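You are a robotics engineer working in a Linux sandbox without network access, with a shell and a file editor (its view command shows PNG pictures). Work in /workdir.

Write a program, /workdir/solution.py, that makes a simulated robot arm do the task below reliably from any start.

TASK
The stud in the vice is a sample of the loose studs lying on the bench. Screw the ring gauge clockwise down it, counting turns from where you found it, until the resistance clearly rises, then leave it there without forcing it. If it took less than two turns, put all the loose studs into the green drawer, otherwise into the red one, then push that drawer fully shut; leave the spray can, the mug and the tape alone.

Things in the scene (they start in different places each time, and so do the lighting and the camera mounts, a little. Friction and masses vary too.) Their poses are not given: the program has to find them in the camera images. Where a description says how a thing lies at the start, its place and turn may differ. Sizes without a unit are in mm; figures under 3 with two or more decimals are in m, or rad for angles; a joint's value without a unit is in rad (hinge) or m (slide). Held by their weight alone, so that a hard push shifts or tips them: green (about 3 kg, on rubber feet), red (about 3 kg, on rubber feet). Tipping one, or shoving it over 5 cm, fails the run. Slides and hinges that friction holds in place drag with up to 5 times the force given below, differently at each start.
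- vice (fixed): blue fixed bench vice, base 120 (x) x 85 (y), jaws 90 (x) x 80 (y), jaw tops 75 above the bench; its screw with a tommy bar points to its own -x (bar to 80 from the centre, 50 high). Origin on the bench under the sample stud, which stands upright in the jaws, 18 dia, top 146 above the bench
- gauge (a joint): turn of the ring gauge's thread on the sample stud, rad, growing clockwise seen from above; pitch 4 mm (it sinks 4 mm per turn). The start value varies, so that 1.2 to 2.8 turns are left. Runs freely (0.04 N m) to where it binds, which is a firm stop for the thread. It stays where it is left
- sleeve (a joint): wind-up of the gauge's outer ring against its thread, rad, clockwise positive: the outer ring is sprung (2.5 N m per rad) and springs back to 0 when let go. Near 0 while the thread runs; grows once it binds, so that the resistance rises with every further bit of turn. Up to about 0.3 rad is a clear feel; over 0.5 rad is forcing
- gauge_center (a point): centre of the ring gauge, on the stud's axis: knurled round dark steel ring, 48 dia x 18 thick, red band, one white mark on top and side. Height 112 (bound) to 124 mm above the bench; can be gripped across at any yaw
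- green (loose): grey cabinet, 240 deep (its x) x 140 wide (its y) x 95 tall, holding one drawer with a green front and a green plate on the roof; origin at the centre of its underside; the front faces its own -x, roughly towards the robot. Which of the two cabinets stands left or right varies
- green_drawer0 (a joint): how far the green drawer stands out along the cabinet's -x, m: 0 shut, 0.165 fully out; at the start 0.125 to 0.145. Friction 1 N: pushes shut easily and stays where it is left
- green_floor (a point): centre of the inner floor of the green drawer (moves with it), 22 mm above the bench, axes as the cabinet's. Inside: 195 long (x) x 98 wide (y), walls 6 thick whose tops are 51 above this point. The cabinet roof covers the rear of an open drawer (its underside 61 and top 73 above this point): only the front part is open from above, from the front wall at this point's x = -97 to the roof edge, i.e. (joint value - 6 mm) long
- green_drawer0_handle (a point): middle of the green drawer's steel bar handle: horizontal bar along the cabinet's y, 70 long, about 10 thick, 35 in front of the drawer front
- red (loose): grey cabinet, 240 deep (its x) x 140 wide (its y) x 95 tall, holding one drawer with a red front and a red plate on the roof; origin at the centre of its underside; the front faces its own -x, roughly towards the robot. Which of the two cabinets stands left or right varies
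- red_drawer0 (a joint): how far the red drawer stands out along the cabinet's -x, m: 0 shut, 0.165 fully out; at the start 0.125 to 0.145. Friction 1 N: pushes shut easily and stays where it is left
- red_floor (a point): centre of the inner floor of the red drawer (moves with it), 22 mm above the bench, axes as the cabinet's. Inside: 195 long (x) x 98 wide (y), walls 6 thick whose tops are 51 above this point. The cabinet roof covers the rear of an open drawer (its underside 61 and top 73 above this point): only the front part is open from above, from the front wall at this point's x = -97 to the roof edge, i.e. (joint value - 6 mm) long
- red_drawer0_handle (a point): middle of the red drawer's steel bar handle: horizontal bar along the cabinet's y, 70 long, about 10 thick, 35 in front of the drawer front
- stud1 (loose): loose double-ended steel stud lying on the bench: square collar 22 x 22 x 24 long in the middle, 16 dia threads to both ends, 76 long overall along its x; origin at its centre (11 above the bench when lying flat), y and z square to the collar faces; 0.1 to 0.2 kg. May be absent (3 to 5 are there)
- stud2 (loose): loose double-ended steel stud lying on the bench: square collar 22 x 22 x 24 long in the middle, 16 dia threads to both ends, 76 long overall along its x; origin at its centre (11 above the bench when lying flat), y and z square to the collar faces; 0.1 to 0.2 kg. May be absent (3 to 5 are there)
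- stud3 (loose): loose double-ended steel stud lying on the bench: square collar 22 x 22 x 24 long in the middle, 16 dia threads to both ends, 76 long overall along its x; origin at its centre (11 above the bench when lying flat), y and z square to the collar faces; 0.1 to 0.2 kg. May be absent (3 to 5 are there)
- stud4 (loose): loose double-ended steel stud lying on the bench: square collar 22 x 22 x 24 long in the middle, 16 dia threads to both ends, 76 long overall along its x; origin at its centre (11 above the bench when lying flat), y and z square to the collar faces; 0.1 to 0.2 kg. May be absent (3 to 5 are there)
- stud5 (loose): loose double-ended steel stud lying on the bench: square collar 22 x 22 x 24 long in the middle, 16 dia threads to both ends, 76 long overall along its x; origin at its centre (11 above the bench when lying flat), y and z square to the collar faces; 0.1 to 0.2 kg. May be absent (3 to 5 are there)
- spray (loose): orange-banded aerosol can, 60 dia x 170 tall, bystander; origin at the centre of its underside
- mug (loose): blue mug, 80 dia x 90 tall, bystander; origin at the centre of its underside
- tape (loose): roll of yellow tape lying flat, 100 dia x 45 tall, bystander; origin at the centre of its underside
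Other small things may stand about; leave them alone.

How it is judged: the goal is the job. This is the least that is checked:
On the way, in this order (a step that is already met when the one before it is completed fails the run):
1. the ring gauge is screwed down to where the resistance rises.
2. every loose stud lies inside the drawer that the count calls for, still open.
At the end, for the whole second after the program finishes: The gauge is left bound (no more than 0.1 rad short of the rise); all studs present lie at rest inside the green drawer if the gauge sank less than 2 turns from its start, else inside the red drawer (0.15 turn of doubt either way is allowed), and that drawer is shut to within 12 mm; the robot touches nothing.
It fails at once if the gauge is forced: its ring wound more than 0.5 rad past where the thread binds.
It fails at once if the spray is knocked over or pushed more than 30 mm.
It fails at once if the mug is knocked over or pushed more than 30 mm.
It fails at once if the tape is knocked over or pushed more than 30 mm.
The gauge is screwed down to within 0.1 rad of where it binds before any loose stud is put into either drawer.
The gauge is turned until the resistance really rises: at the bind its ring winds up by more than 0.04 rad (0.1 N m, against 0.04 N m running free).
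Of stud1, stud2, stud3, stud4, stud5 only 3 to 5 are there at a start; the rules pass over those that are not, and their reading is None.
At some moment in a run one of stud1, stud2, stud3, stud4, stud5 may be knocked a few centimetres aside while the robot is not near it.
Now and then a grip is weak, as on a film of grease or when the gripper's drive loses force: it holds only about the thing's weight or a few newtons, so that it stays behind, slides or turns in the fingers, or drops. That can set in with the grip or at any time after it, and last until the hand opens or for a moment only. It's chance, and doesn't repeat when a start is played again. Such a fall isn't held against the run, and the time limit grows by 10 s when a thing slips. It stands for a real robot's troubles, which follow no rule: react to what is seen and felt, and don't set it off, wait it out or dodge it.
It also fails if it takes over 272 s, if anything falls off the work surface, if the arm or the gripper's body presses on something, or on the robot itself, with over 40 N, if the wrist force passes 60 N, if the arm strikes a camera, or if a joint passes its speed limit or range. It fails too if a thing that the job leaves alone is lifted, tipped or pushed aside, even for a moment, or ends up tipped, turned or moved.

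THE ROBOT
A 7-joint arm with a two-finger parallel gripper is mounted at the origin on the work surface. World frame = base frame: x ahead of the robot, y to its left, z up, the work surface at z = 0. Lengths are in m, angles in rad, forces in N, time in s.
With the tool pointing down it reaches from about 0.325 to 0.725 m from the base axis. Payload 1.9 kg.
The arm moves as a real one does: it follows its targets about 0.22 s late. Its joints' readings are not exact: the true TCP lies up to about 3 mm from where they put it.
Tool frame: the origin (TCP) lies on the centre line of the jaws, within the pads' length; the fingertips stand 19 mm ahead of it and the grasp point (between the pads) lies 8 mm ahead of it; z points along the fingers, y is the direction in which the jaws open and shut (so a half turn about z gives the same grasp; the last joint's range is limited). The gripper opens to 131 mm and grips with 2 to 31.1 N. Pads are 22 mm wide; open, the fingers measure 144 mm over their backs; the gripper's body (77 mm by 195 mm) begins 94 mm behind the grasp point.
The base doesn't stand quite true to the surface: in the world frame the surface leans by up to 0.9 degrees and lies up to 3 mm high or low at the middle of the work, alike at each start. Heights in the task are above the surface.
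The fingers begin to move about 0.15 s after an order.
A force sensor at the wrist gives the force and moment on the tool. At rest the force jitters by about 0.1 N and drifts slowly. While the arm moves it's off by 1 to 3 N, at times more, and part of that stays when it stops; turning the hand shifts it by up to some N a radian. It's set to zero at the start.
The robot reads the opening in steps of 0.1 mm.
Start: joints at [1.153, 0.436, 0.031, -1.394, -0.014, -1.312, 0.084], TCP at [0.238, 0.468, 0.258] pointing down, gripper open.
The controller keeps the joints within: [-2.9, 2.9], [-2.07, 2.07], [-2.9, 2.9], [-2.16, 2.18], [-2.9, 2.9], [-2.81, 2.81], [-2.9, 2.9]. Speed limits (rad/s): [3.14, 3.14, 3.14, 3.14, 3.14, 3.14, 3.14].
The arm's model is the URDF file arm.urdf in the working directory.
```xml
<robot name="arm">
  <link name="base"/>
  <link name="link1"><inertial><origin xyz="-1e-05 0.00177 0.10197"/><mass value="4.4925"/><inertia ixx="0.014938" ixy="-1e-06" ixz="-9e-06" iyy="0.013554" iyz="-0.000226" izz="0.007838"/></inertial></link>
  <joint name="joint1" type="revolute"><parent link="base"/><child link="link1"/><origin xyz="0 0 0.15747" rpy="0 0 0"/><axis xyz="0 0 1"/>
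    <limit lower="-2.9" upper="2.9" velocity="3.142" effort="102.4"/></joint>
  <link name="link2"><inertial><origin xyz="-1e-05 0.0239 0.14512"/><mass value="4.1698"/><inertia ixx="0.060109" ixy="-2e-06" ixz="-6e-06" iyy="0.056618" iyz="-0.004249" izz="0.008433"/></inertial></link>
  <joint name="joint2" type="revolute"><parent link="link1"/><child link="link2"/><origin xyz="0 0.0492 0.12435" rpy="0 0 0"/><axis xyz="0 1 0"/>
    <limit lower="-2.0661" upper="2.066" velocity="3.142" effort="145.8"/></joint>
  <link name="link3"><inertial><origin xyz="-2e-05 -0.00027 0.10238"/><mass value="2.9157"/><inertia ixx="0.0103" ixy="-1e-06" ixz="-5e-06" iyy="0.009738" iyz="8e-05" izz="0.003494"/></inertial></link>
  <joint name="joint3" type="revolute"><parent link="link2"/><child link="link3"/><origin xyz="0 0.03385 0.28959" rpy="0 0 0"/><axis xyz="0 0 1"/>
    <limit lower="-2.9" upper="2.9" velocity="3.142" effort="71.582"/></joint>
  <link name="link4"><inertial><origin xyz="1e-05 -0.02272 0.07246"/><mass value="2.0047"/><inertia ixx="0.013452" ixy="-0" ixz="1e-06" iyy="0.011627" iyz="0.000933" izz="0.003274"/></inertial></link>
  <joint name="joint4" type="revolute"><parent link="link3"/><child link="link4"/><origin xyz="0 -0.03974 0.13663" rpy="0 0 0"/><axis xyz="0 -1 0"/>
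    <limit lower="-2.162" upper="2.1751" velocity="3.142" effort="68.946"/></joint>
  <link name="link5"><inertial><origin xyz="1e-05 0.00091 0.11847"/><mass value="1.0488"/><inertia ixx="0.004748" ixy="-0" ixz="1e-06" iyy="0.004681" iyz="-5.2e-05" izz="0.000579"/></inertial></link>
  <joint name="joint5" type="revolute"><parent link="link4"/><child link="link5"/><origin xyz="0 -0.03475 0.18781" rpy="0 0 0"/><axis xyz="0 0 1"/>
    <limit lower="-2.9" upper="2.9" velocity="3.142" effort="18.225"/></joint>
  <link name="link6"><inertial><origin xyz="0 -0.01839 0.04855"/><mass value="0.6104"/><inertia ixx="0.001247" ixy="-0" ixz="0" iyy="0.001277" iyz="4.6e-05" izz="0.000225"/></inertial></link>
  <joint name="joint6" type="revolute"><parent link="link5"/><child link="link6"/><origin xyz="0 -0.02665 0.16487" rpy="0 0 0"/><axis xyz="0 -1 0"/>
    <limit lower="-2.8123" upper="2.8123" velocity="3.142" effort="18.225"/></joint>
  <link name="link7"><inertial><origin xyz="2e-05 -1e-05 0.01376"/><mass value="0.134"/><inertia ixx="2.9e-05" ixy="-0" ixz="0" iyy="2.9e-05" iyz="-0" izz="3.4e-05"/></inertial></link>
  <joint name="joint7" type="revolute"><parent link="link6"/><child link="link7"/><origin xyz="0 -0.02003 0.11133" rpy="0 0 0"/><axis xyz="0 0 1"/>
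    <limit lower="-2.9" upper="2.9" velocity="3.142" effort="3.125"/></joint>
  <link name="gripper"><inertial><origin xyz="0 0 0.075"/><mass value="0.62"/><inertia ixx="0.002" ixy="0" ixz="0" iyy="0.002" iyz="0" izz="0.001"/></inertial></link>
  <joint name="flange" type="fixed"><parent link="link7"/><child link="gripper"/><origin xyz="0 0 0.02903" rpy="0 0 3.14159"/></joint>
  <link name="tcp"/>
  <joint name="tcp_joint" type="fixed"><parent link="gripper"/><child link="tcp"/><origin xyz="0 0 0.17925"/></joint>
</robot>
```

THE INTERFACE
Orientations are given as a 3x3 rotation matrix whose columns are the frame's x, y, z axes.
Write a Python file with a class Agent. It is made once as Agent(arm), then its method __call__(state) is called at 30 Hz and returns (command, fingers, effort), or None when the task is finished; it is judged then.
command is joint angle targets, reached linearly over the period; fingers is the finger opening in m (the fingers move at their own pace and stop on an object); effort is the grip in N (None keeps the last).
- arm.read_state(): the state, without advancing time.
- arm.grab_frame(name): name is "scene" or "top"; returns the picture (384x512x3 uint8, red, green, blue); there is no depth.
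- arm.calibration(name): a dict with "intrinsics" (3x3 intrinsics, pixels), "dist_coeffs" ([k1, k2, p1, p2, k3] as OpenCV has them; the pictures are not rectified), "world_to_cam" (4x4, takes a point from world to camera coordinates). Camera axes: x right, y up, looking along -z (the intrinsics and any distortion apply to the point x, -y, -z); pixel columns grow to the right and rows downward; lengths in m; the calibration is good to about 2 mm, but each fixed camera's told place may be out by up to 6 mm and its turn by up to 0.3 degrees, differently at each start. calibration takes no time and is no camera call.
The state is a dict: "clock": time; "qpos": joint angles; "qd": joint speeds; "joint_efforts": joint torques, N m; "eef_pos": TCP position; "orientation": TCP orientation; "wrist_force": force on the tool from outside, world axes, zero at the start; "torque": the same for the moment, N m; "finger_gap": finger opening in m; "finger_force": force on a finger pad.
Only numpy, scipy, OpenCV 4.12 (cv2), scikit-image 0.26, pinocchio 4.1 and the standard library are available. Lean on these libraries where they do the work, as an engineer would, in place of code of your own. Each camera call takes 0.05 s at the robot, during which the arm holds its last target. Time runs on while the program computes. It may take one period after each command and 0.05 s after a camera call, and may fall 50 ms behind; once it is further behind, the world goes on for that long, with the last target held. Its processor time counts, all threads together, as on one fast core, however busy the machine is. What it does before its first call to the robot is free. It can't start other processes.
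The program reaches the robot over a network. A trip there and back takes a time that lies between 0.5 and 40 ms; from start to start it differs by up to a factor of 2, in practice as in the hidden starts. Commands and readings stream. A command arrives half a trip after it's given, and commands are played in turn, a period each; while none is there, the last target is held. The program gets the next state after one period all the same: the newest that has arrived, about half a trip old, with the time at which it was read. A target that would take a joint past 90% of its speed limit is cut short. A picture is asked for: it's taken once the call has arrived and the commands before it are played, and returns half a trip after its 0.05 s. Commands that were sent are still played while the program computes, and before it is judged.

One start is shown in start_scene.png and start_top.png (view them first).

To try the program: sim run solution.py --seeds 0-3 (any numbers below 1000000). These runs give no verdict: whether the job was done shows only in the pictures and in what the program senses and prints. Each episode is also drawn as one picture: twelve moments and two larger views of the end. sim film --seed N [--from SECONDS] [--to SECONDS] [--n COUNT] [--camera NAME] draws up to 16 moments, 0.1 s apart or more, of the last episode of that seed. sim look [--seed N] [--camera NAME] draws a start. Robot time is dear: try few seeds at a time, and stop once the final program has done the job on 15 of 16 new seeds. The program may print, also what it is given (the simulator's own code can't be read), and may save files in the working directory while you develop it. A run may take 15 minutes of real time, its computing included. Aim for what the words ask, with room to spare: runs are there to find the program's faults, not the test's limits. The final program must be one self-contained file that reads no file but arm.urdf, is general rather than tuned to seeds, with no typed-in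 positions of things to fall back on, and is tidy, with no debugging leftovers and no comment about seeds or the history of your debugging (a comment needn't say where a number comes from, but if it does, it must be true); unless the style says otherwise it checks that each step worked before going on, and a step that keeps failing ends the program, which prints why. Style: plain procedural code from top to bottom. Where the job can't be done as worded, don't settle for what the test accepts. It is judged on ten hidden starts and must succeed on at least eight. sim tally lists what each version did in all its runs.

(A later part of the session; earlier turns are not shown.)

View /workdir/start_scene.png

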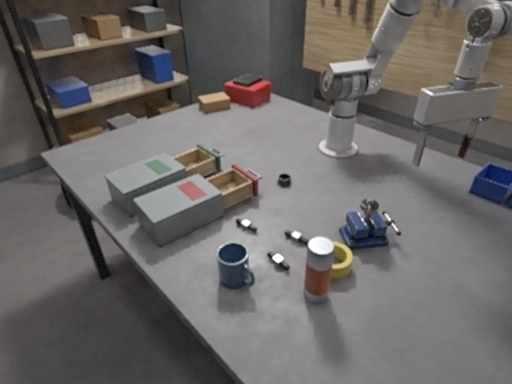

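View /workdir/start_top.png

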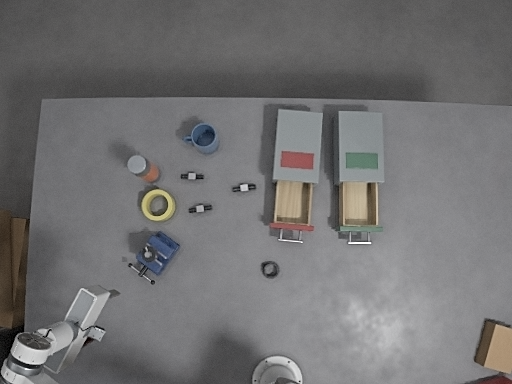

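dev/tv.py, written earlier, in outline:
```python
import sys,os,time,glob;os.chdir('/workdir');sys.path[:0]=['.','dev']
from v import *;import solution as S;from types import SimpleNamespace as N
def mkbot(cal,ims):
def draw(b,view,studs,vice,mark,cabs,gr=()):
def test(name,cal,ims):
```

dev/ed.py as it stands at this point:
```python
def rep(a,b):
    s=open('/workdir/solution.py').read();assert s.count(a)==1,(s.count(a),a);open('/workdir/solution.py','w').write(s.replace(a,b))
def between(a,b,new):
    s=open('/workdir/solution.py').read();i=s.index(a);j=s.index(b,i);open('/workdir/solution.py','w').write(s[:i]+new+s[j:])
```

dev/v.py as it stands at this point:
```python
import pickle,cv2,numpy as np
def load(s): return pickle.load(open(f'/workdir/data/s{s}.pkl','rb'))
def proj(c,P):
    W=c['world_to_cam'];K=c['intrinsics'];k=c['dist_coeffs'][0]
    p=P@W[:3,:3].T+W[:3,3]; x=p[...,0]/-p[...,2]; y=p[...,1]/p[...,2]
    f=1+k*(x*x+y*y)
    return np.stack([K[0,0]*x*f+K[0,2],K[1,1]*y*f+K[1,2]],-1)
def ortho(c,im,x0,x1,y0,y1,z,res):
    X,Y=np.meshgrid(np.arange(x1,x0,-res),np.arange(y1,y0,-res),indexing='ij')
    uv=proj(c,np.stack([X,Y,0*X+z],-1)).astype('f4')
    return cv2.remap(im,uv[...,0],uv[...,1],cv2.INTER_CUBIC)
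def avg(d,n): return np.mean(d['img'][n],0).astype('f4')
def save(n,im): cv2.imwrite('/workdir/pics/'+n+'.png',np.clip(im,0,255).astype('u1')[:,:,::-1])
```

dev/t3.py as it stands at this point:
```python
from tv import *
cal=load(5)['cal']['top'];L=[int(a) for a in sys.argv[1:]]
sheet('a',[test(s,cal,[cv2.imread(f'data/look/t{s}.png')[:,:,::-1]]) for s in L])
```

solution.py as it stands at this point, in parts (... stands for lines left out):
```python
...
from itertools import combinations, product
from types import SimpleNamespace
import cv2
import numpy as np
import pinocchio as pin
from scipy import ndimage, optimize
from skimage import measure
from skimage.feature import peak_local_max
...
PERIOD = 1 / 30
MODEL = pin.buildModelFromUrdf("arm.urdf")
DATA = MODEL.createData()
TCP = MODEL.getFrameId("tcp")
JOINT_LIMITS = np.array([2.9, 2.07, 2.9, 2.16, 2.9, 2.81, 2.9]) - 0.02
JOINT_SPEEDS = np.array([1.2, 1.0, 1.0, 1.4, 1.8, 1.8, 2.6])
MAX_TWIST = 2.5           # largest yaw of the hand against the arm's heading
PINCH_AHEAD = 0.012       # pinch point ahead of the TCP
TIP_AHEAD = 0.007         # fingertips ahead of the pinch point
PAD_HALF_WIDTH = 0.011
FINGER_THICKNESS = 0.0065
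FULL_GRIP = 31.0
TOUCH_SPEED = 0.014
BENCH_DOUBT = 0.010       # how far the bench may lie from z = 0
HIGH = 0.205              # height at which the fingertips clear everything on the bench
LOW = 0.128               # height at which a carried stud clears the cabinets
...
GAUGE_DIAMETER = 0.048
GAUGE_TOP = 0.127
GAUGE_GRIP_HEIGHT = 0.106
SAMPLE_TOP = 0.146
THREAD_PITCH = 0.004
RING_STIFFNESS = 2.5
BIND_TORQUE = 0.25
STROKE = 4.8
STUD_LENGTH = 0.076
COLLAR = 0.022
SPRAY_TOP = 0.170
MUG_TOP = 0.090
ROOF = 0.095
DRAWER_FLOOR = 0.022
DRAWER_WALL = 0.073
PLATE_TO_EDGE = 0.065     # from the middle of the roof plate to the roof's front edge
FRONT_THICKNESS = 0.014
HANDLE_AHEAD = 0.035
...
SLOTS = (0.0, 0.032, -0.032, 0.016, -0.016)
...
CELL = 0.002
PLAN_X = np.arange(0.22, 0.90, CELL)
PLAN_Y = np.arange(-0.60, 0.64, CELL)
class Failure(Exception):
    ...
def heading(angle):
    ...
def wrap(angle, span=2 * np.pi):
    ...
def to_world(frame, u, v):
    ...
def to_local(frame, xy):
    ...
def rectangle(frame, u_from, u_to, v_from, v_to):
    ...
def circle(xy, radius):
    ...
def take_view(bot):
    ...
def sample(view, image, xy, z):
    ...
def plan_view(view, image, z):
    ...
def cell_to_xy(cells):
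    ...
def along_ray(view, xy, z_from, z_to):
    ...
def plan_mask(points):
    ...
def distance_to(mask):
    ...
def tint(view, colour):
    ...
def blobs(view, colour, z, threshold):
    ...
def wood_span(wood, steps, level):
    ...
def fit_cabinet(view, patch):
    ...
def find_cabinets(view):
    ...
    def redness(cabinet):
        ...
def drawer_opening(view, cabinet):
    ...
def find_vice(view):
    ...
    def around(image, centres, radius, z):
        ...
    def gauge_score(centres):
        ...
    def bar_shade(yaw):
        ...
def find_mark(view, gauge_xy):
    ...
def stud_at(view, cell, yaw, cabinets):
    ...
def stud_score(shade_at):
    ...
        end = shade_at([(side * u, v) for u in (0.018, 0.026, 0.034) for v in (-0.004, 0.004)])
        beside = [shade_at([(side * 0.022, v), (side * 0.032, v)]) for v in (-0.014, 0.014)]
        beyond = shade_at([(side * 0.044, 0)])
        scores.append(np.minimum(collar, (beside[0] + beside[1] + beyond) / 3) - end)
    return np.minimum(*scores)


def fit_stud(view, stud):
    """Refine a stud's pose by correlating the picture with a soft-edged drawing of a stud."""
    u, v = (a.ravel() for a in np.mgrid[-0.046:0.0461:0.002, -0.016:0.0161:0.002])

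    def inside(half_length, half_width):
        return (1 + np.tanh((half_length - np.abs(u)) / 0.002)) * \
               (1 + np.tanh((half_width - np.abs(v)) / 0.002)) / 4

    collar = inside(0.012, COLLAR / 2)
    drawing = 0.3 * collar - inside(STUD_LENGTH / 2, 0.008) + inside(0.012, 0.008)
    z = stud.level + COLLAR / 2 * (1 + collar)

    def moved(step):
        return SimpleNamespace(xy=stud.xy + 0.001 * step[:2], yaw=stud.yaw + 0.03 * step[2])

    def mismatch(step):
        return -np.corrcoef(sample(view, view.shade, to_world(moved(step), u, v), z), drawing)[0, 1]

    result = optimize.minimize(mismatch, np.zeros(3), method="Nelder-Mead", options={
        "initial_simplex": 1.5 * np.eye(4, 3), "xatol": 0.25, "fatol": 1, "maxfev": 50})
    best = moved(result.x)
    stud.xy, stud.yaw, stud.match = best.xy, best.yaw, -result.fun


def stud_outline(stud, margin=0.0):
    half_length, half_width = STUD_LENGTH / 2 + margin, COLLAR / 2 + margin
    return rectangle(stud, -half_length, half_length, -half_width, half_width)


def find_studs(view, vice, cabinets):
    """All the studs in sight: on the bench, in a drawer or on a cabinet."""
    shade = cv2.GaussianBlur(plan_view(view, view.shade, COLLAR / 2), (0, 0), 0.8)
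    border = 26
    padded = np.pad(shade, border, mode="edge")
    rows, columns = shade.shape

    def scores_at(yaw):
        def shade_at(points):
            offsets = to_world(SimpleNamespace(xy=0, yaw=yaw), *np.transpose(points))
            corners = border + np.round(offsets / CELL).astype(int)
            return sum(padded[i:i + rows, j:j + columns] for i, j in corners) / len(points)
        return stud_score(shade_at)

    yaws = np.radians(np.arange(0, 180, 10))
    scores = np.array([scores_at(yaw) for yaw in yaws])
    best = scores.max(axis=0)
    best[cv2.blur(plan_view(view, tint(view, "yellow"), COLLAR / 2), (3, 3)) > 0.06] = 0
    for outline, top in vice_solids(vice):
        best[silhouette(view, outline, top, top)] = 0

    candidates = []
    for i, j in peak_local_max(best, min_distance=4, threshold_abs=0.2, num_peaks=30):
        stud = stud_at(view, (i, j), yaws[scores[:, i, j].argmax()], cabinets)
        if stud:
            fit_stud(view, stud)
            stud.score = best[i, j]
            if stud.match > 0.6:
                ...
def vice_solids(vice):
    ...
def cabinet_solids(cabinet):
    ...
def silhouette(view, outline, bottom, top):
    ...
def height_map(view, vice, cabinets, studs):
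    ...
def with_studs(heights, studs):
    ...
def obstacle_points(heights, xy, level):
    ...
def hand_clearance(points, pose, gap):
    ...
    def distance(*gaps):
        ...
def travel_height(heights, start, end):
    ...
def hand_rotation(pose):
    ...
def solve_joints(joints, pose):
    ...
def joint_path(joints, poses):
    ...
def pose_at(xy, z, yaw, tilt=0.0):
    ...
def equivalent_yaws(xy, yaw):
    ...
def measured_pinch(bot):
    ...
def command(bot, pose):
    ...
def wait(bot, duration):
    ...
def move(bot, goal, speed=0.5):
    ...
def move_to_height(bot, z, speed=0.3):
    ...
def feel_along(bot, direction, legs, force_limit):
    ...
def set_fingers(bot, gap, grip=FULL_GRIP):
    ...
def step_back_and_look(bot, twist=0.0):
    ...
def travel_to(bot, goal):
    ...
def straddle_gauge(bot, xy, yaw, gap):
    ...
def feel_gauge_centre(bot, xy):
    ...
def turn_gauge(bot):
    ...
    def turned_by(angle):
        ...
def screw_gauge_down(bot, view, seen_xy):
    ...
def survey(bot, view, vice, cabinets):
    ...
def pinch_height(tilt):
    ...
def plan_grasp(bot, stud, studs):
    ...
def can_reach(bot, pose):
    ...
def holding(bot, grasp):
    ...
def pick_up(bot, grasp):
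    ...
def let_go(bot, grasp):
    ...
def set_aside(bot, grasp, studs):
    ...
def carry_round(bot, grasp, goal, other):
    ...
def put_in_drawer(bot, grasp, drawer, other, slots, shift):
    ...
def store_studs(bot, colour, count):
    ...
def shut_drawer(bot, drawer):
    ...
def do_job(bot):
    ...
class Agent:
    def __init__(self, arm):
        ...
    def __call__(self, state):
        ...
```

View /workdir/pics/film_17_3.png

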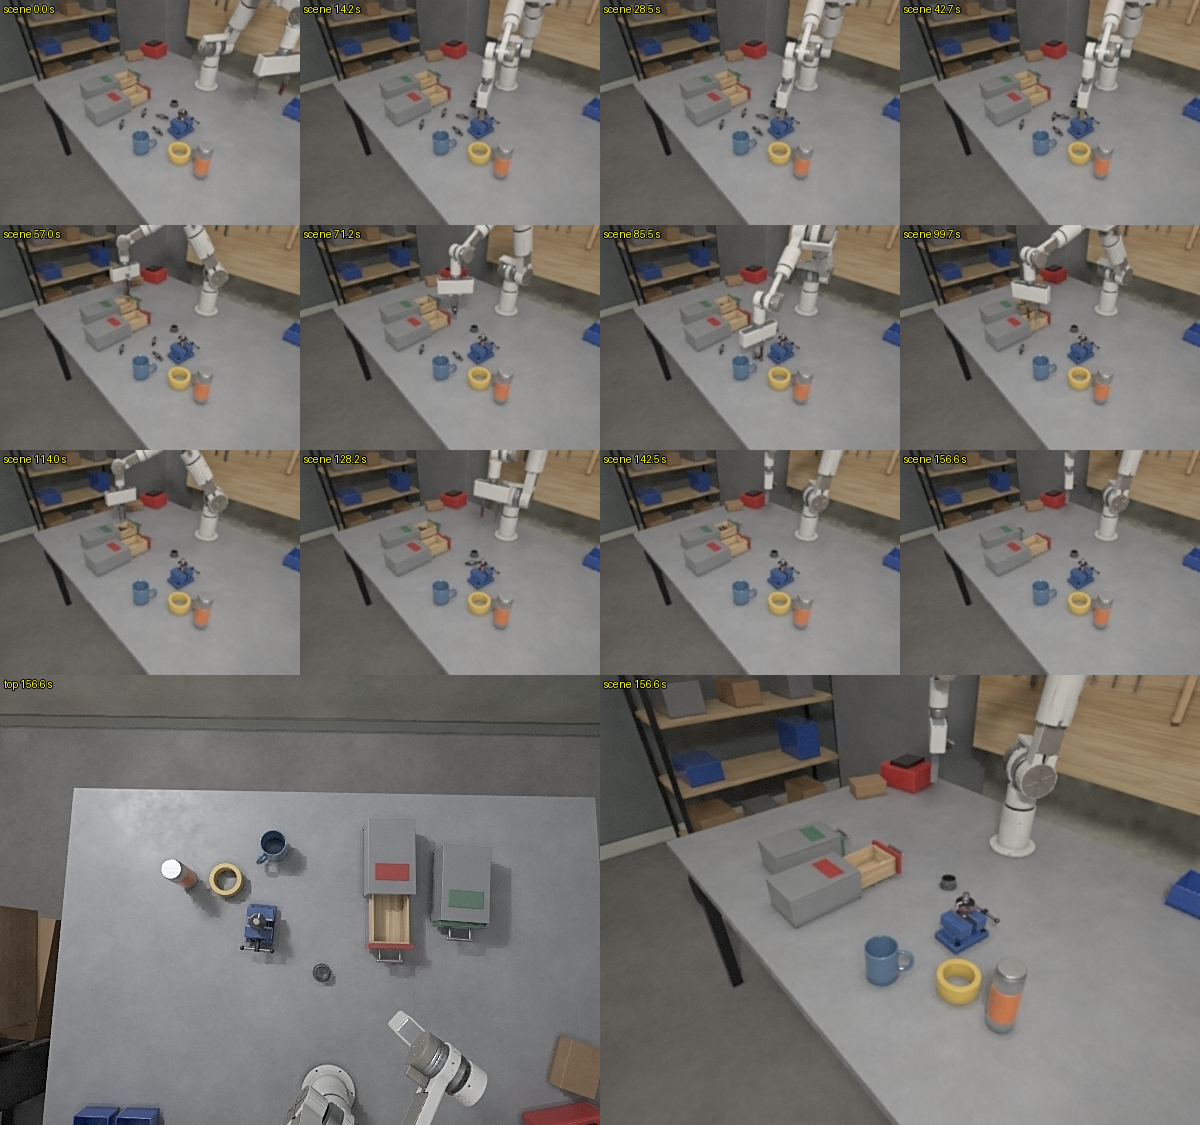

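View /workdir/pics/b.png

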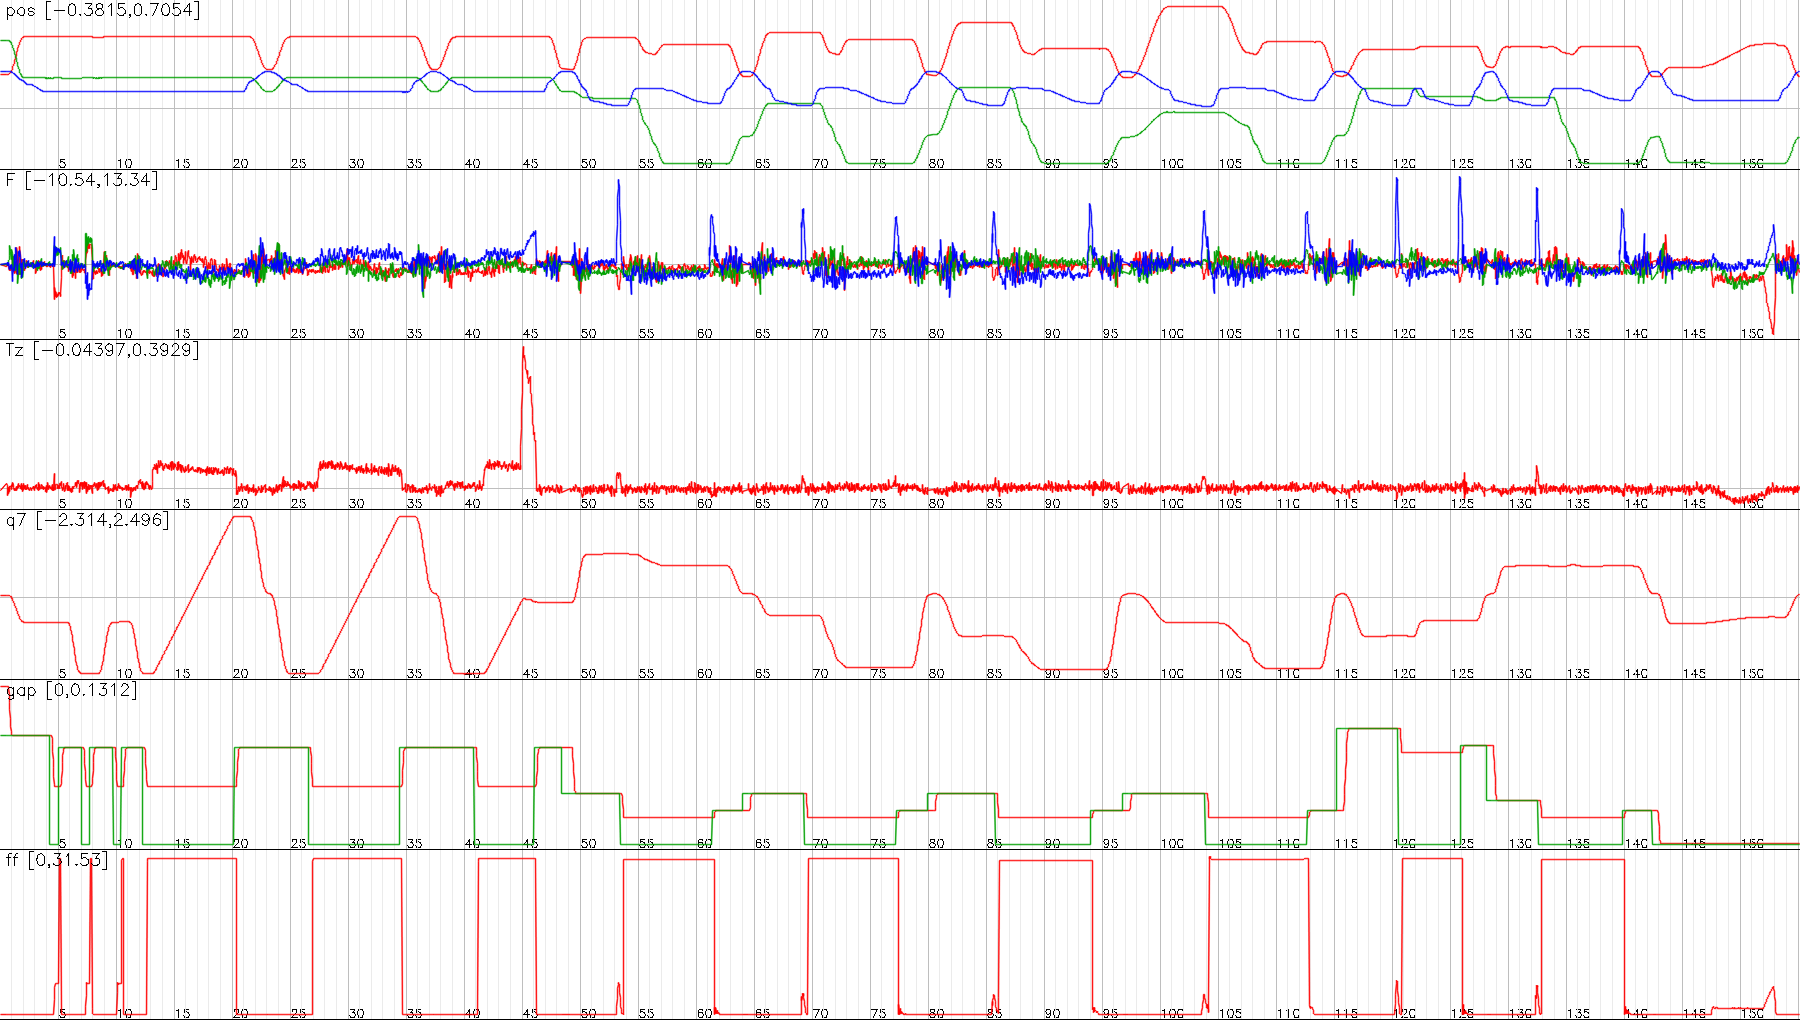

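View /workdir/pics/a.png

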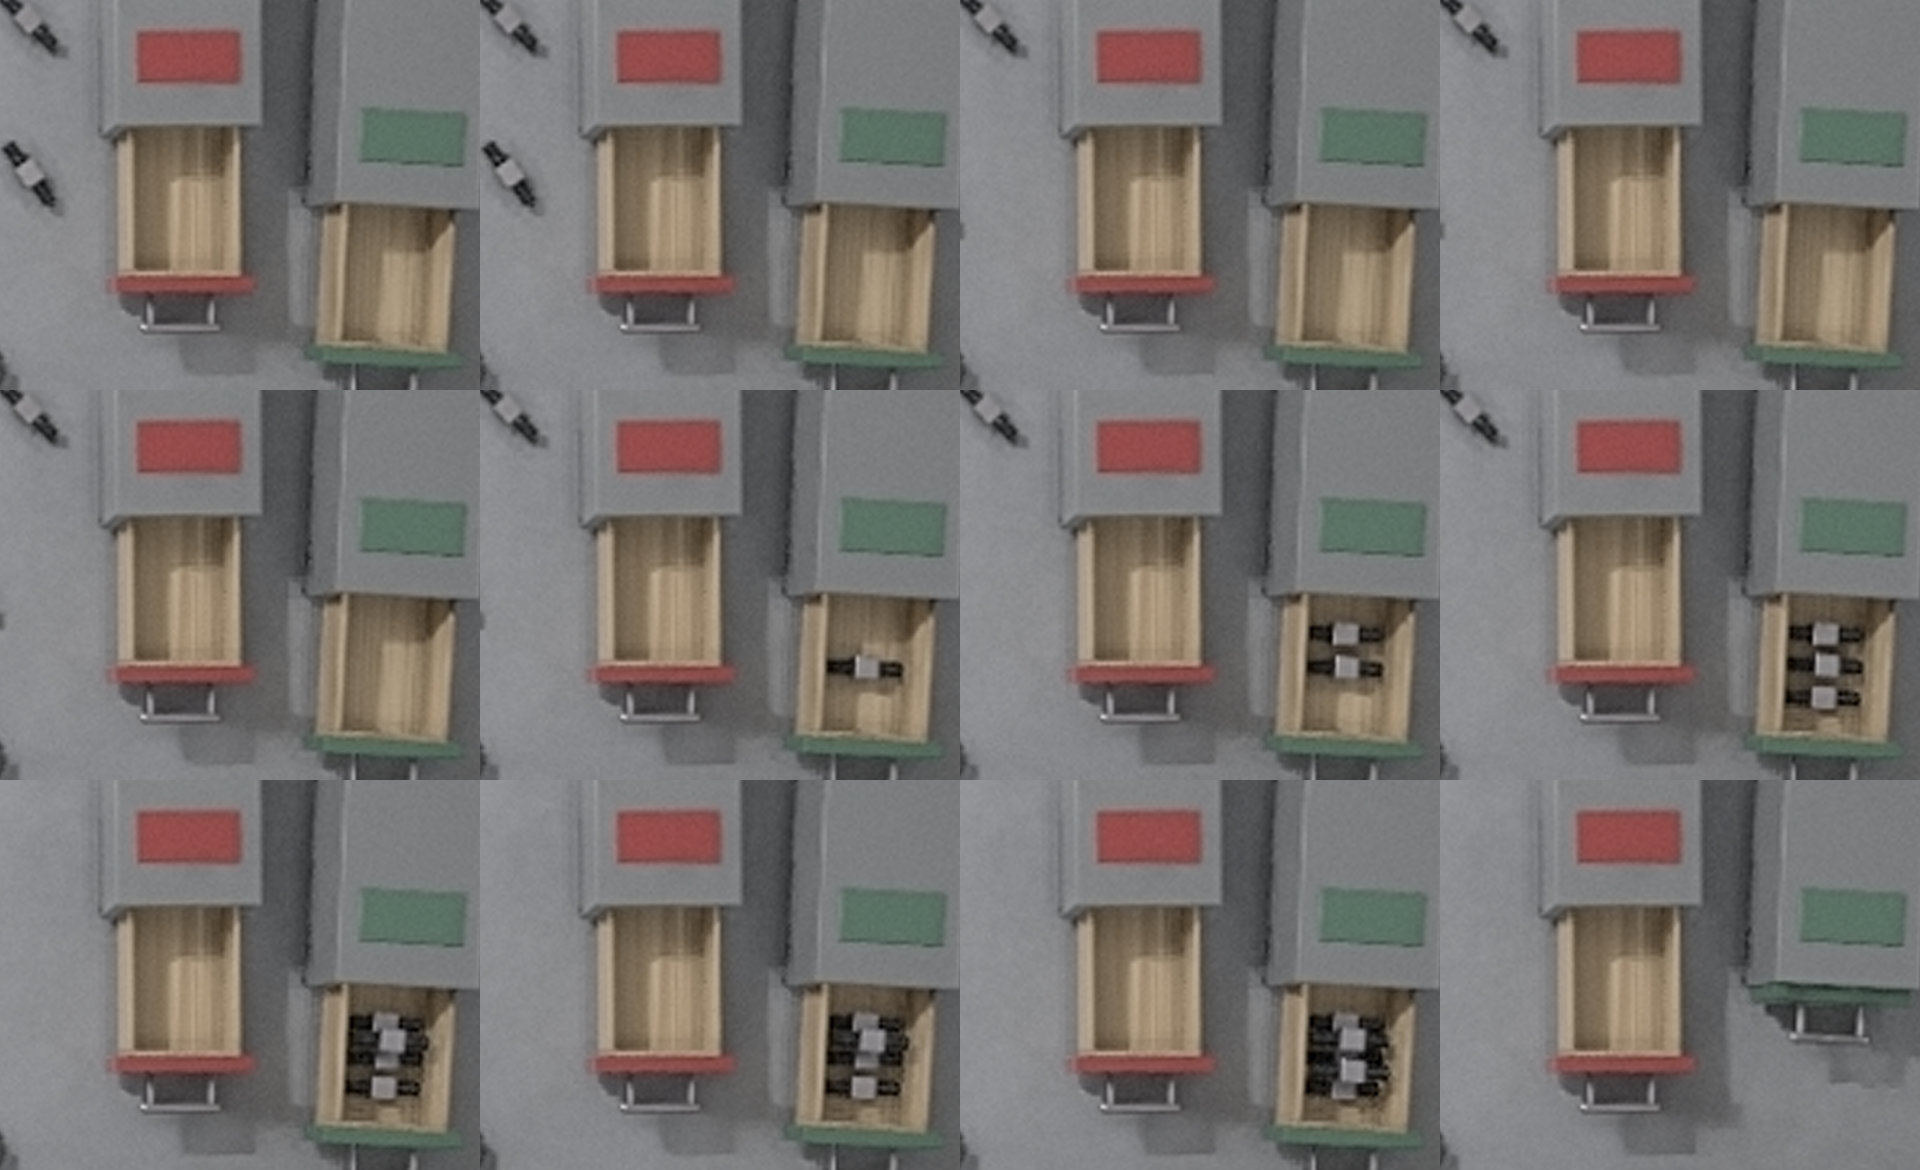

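```bash
cd /workdir; for s in $(seq 172 231); do f=$(sim look --seed $s --camera top | awk '{print $2}'); mv $f data/look/t$s.png; done; cd dev; cat > t5.py <<'E'
from tv import *
cal=load(5)['cal']['top'];rec=[];of=S.fit_stud
def fs(view,st):
    of(view,st)
    if st.match<.45:return
    sh=lambda pts,z=.011:S.sample(view,view.shade,S.to_world(st,*np.transpose(pts)),st.level+z).mean()
    sc=S.stud_score(sh);ends=[sh([(k*u,v) for u in(.018,.026,.033) for v in(-.004,.004)]) for k in(-1,1)]
    col=sh([(-.005,-.005),(.005,-.005),(-.005,.005),(.005,.005)],.022)
    u,v=np.meshgrid(np.arange(-.055,.055,.001),np.arange(-.025,.025,.001));im=np.exp(S.sample(view,view.shade,S.to_world(st,u,v),st.level+.011))*130
    rec.append(dict(s=s,m=st.match,sc=sc,e=max(ends),c=col-max(ends),im=im,st=st))
S.fit_stud=fs
for s in list(range(12))+list(range(100,232)):
    b=mkbot(load(s)['cal']['top'],load(s)['img']['top']) if s<12 else mkbot(cal,[cv2.imread(f'data/look/t{s}.png')[:,:,::-1]])
    view=S.take_view(b)
    try: vice=S.find_vice(view);ch=S.find_studs(view,vice,S.find_cabinets(view))
    except S.Failure as e: print(s,e);continue
    if S.find_mark(view,vice.xy) is None: print(s,'nomark')
    if len(ch)<3: print(s,len(ch))
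    for r in rec:
        if r['s']==s: r['ch']=any(r['st'] is c for c in ch)
pickle.dump(rec,open('data/rec.pkl','wb'))
rec.sort(key=lambda r:r['sc']*r['m']);out=[]
R=[r for r in rec if r['ch']][:48]+[r for r in rec if not r['ch'] and not any(q['ch'] and q['s']==r['s'] and np.linalg.norm(q['st'].xy-r['st'].xy)<.045 for q in rec)][-48:]
for r in R:
    im=np.zeros((130,220,3),'u1');im[:100]=cv2.resize(np.clip(r['im'],0,255),None,fx=2,fy=2)[:100,:220,None]
    cv2.putText(im,'%d m%.2f s%.2f e%.2f c%.2f'%(r['s'],r['m'],r['sc'],r['e'],r['c']),(0,118),0,.42,(0,255,0) if r['ch'] else (255,150,150));out.append(im)
out+=[out[0]*0]*(-len(out)%8);save('b',np.vstack([np.hstack(out[i:i+8]) for i in range(0,len(out),8)]))
E
python3 t5.py
```

View /workdir/pics/b.png

```text
173 2
195 nomark
221 nomark
```

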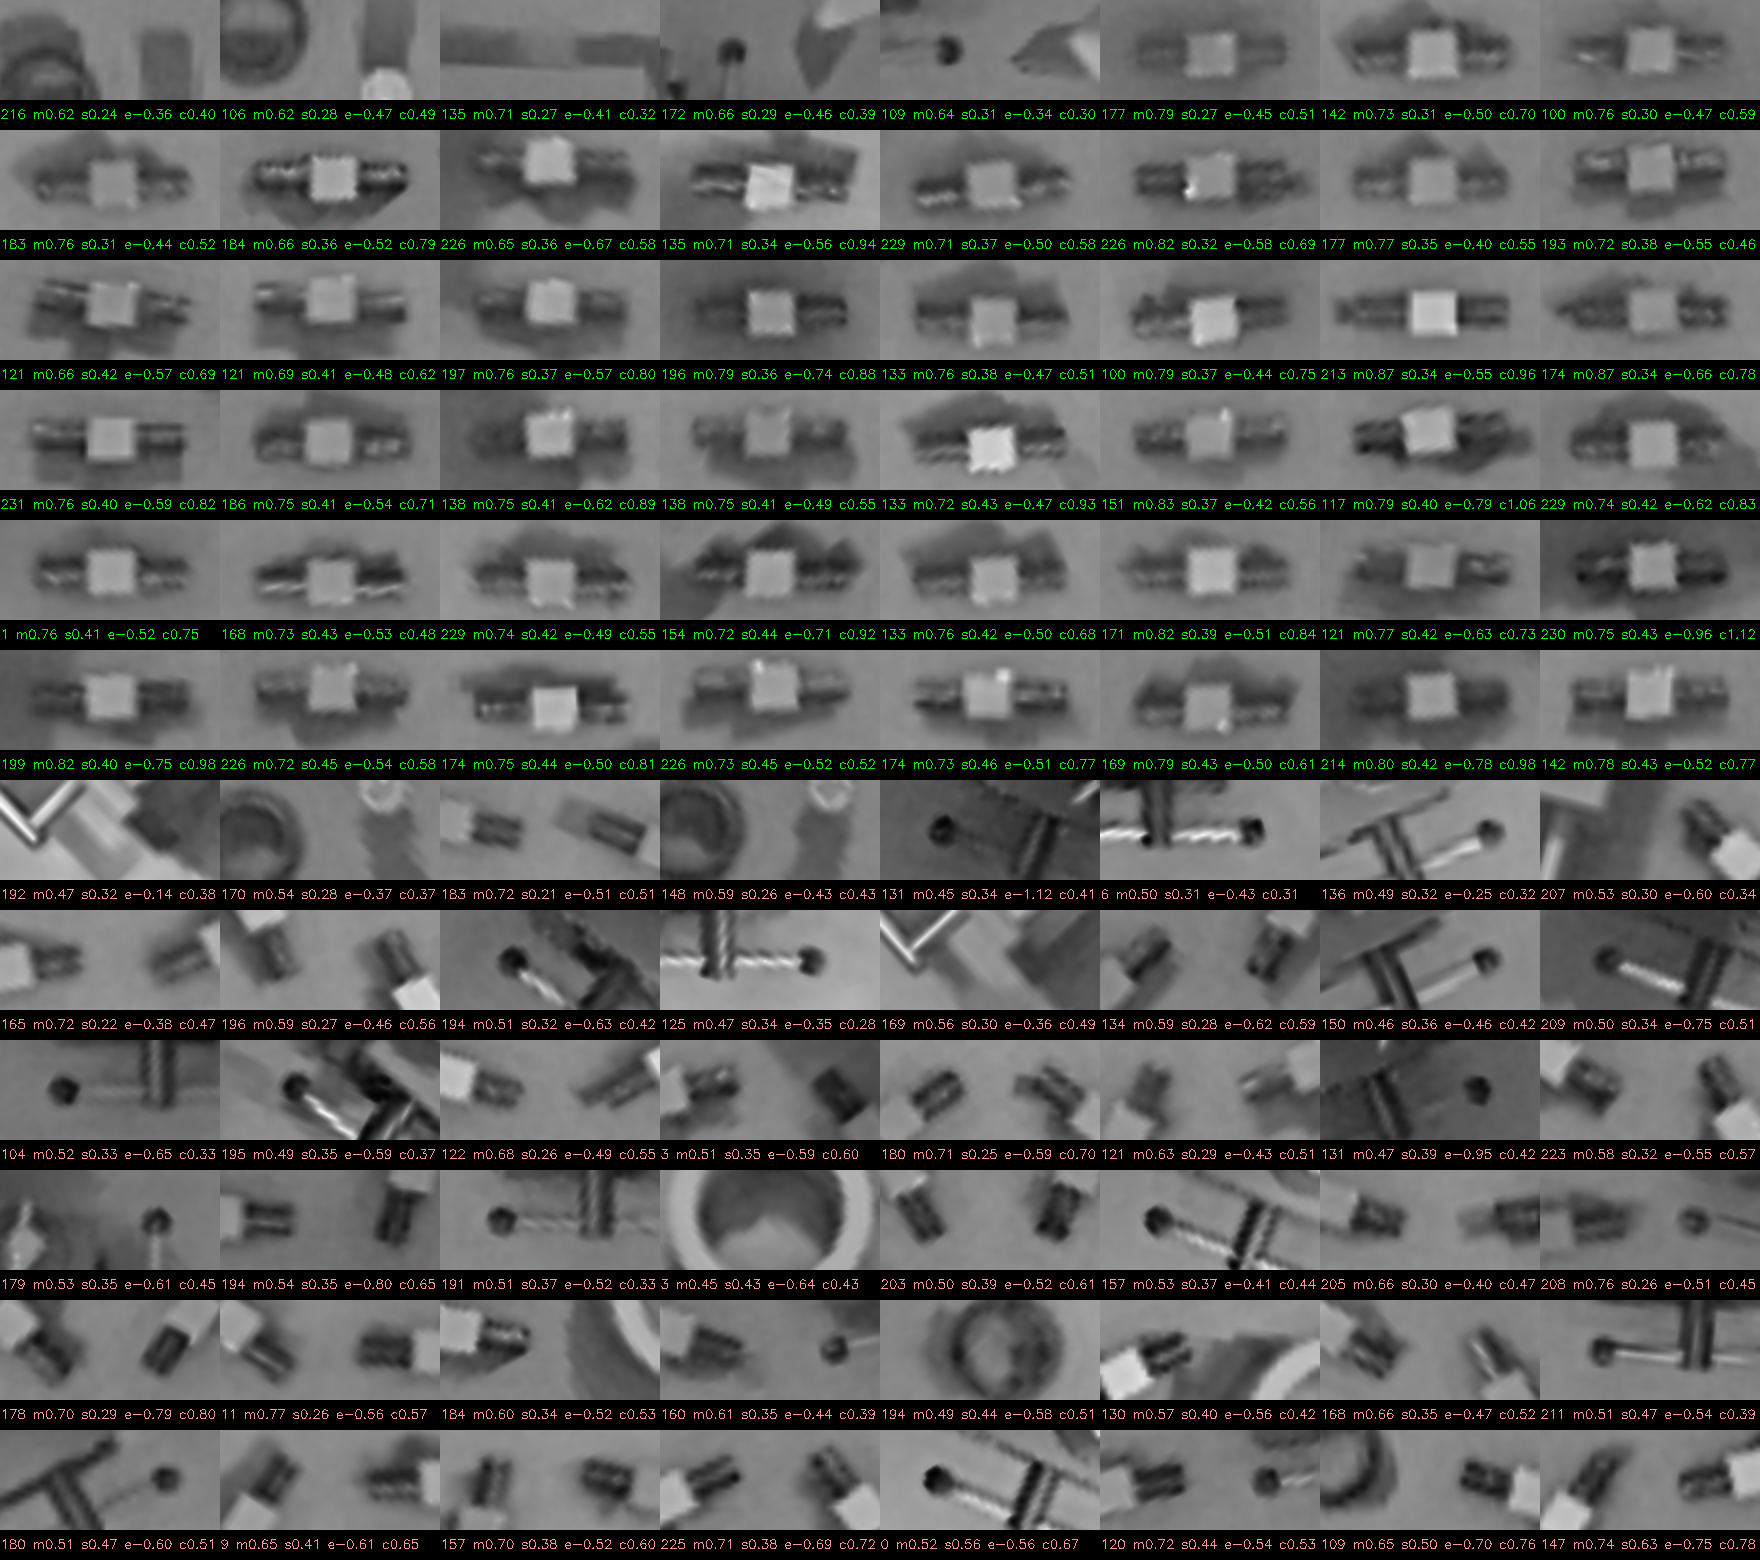

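```bash
cd /workdir/dev; python3 - <<'E'
from ed import *
between("def fit_stud","def stud_outline",'''def fit_stud(view, stud):
    """Refine a stud's pose and rate it.

    Shadows blend into the dark threads, so the place is taken from the bright top of the
    collar, and only the yaw from the threads. Sets stud.edges, by how much the collar stands
    out along its two free sides, and stud.match, the picture's correlation with a drawn stud.
    """
    sides = np.zeros((33, 33), np.float32)
    sides[:, 8:25] = np.repeat([0, -1, 0, 1, 0, 1, 0, -1, 0], [1, 4, 1, 4, 13, 4, 1, 4, 1])[:, None] / 136
    ends = np.zeros((33, 33), np.float32)
    ends[11:22] = np.repeat([-1, 0, 1, 0, 1, 0, -1], [4, 1, 4, 15, 4, 1, 4]) / 88
    steps = 0.001 * np.arange(-24, 25)
    u, v = (a.ravel() for a in np.mgrid[-0.046:0.0461:0.002, -0.016:0.0161:0.002])
    on_collar = (np.abs(u) < 0.0125) & (np.abs(v) < COLLAR / 2)
    on_thread = (np.abs(u) > 0.0125) & (np.abs(u) < STUD_LENGTH / 2 + 0.001) & (np.abs(v) < 0.009)
    drawing, z = 0.3 * on_collar - on_thread, stud.level + COLLAR / 2 * (1 + on_collar)

    def match(yaw):
        points = to_world(SimpleNamespace(xy=stud.xy, yaw=yaw), u, v)
        return np.corrcoef(sample(view, view.shade, points, z), drawing)[0, 1]

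    for _ in range(2):
        points = to_world(stud, *np.meshgrid(steps, steps))
        patch = sample(view, view.shade, points, stud.level + COLLAR)
        side_edges, end_edges = (cv2.matchTemplate(patch, kernel, cv2.TM_CCORR) for kernel in (sides, ends))
        best = np.unravel_index((2 * side_edges + end_edges).argmax(), side_edges.shape)
        stud.xy, stud.edges = points[16:, 16:][best], side_edges[best]
        result = optimize.minimize_scalar(lambda yaw: -match(yaw), bounds=stud.yaw + np.array([-0.2, 0.2]),
                                          options={"xatol": 0.02})
        stud.yaw, stud.match = result.x, -result.fun


''')
rep("if stud.match > 0.6:","if stud.match > 0.4 and stud.edges > 0.05:")
s=open('t5.py').read()
s=s.replace("st.match<.45","st.match<.3").replace("sc=S.stud_score(sh)","sc=st.edges").replace("r['sc']*r['m']","r['sc']*(r['m']-.2)")
open('t5.py','w').write(s)
E
python3 t5.py
```

View /workdir/pics/b.png

```text
173 2
195 nomark
221 nomark
```

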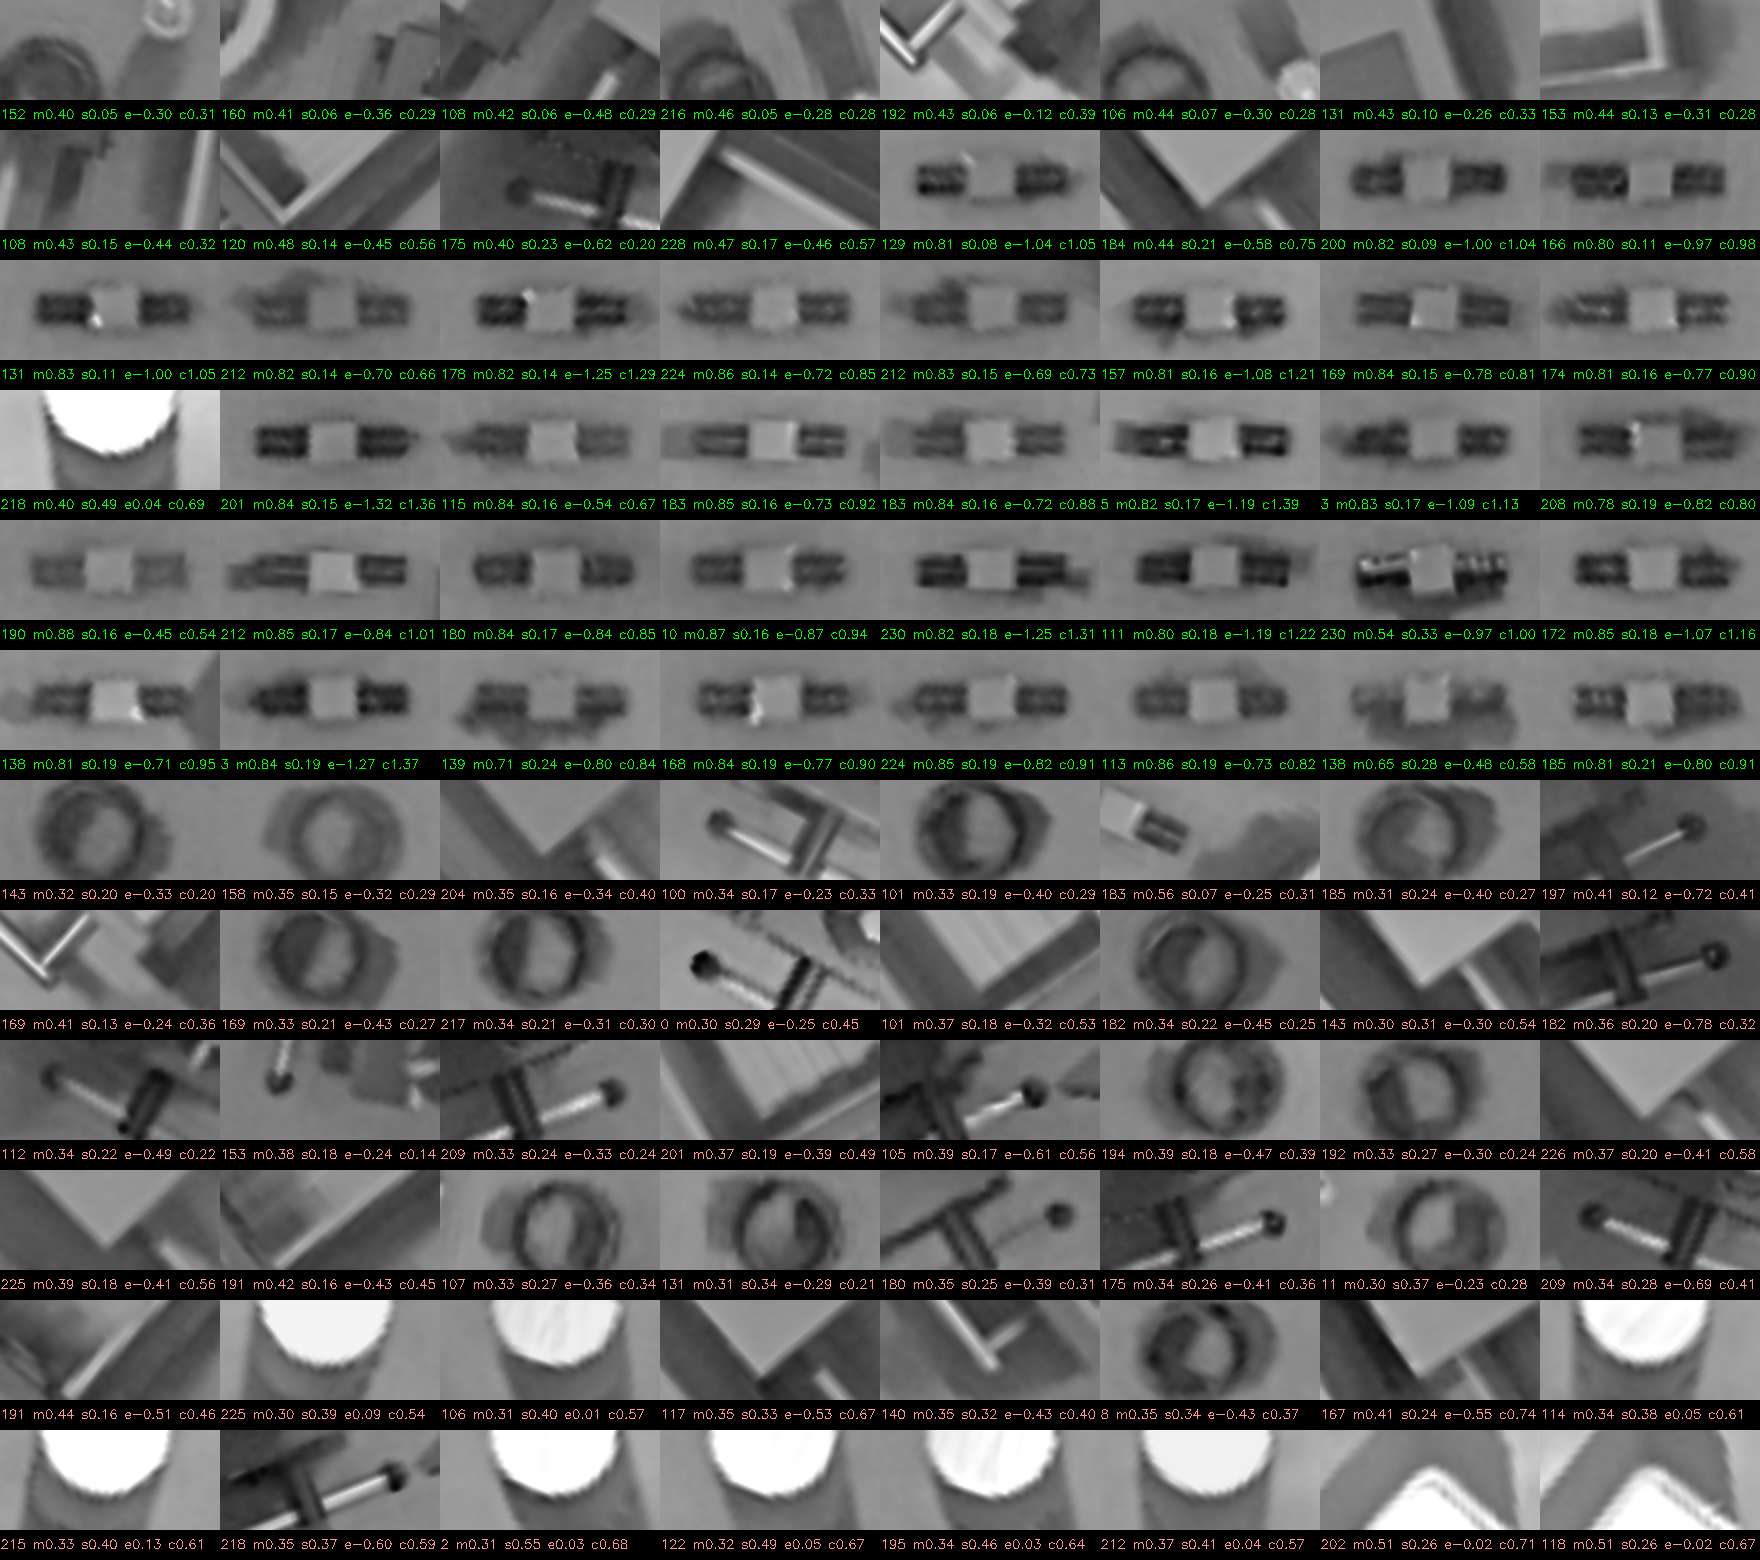

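```bash
cd /workdir/dev; cat > t6.py <<'E'
from v import *
rec=pickle.load(open('../data/rec.pkl','rb'))
for r in rec:
    l=np.log(r['im']/130);c=l[19:31,48:62].mean()
    r['sh']=c-max(l[19:31,36:41].mean(),l[19:31,69:74].mean())
    r['q']=r['m']+.5*min(r['sc'],.3)+.5*min(r['sh'],.6)
T=[r for r in rec if r['ch'] and r['m']>.5]
F=[r for r in rec if not any(q['s']==r['s'] and np.linalg.norm(q['st'].xy-r['st'].xy)<.02 for q in T)]
f=lambda r:(r['s'],*[round(float(r[k]),2) for k in('m','sc','sh','q')])
print(len(T))
for k in('m','sh','q'):
    print(k,'T',[f(r) for r in sorted(T,key=lambda r:r[k])[:8]]);print(k,'F',[f(r) for r in sorted(F,key=lambda r:-r[k])[:10]])
E
python3 t6.py; python3 t3.py 173 195 221
```

View /workdir/pics/a.png

```text
576
m T [(230, 0.54, 0.33, 0.95, 0.99), (159, 0.54, 0.46, 0.98, 0.99), (162, 0.56, 0.68, 0.82, 1.01), (202, 0.58, 0.42, 0.62, 1.03), (168, 0.58, 0.4, 0.62, 1.03), (211, 0.59, 0.41, 0.84, 1.04), (226, 0.6, 0.49, 0.78, 1.05), (215, 0.6, 0.67, 1.01, 1.05)]
m F [(11, 0.74, -0.02, 0.16, 0.81), (191, 0.71, 0.02, 0.36, 0.9), (118, 0.7, -0.02, 0.33, 0.86), (150, 0.69, 0.01, 0.18, 0.78), (149, 0.68, 0.0, 0.61, 0.99), (155, 0.68, -0.0, 0.15, 0.76), (230, 0.68, 0.01, 0.46, 0.91), (134, 0.67, 0.02, 0.28, 0.82), (208, 0.66, -0.03, 0.22, 0.75), (124, 0.65, -0.02, 0.29, 0.79)]
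sh T [(190, 0.85, 0.24, 0.42, 1.18), (177, 0.75, 0.35, 0.44, 1.12), (177, 0.72, 0.32, 0.47, 1.11), (208, 0.78, 0.19, 0.49, 1.12), (100, 0.71, 0.36, 0.5, 1.11), (190, 0.88, 0.16, 0.52, 1.22), (9, 0.72, 0.44, 0.52, 1.13), (185, 0.82, 0.22, 0.53, 1.19)]
sh F [(217, 0.34, 0.21, 0.81, 0.74), (8, 0.35, 0.34, 0.78, 0.8), (192, 0.33, 0.27, 0.73, 0.76), (131, 0.31, 0.34, 0.71, 0.76), (101, 0.33, 0.19, 0.7, 0.72), (169, 0.33, 0.21, 0.7, 0.74), (11, 0.3, 0.37, 0.69, 0.75), (194, 0.39, 0.18, 0.69, 0.78), (107, 0.33, 0.27, 0.66, 0.77), (149, 0.68, 0.0, 0.61, 0.99)]
q T [(230, 0.54, 0.33, 0.95, 0.99), (159, 0.54, 0.46, 0.98, 0.99), (162, 0.56, 0.68, 0.82, 1.01), (202, 0.58, 0.42, 0.62, 1.03), (168, 0.58, 0.4, 0.62, 1.03), (193, 0.62, 0.34, 0.53, 1.04), (211, 0.59, 0.41, 0.84, 1.04), (226, 0.6, 0.49, 0.78, 1.05)]
q F [(149, 0.68, 0.0, 0.61, 0.99), (230, 0.68, 0.01, 0.46, 0.91), (191, 0.71, 0.02, 0.36, 0.9), (118, 0.51, 0.26, 0.48, 0.88), (202, 0.51, 0.26, 0.48, 0.88), (187, 0.64, 0.0, 0.45, 0.87), (118, 0.7, -0.02, 0.33, 0.86), (228, 0.47, 0.17, 0.56, 0.84), (120, 0.48, 0.14, 0.58, 0.83), (184, 0.44, 0.21, 0.55, 0.82)]
173 0.29 0.02 2 min 0.42 0.78 open [133, 140]  mark 3.4 vyaw -0.3 ['D:18', 'D:17']
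195 0.28 0.03 4 min 0.69 0.76 open [142, 139]  mark None vyaw 0.3 ['D:17', 'D:18', 'D:13', 'D:17']
221 0.26 0.04 4 min 0.50 0.79 open [137, 137]  mark None vyaw 0.4 ['D:17', 'D:18', 'D:17', 'D:18']
```

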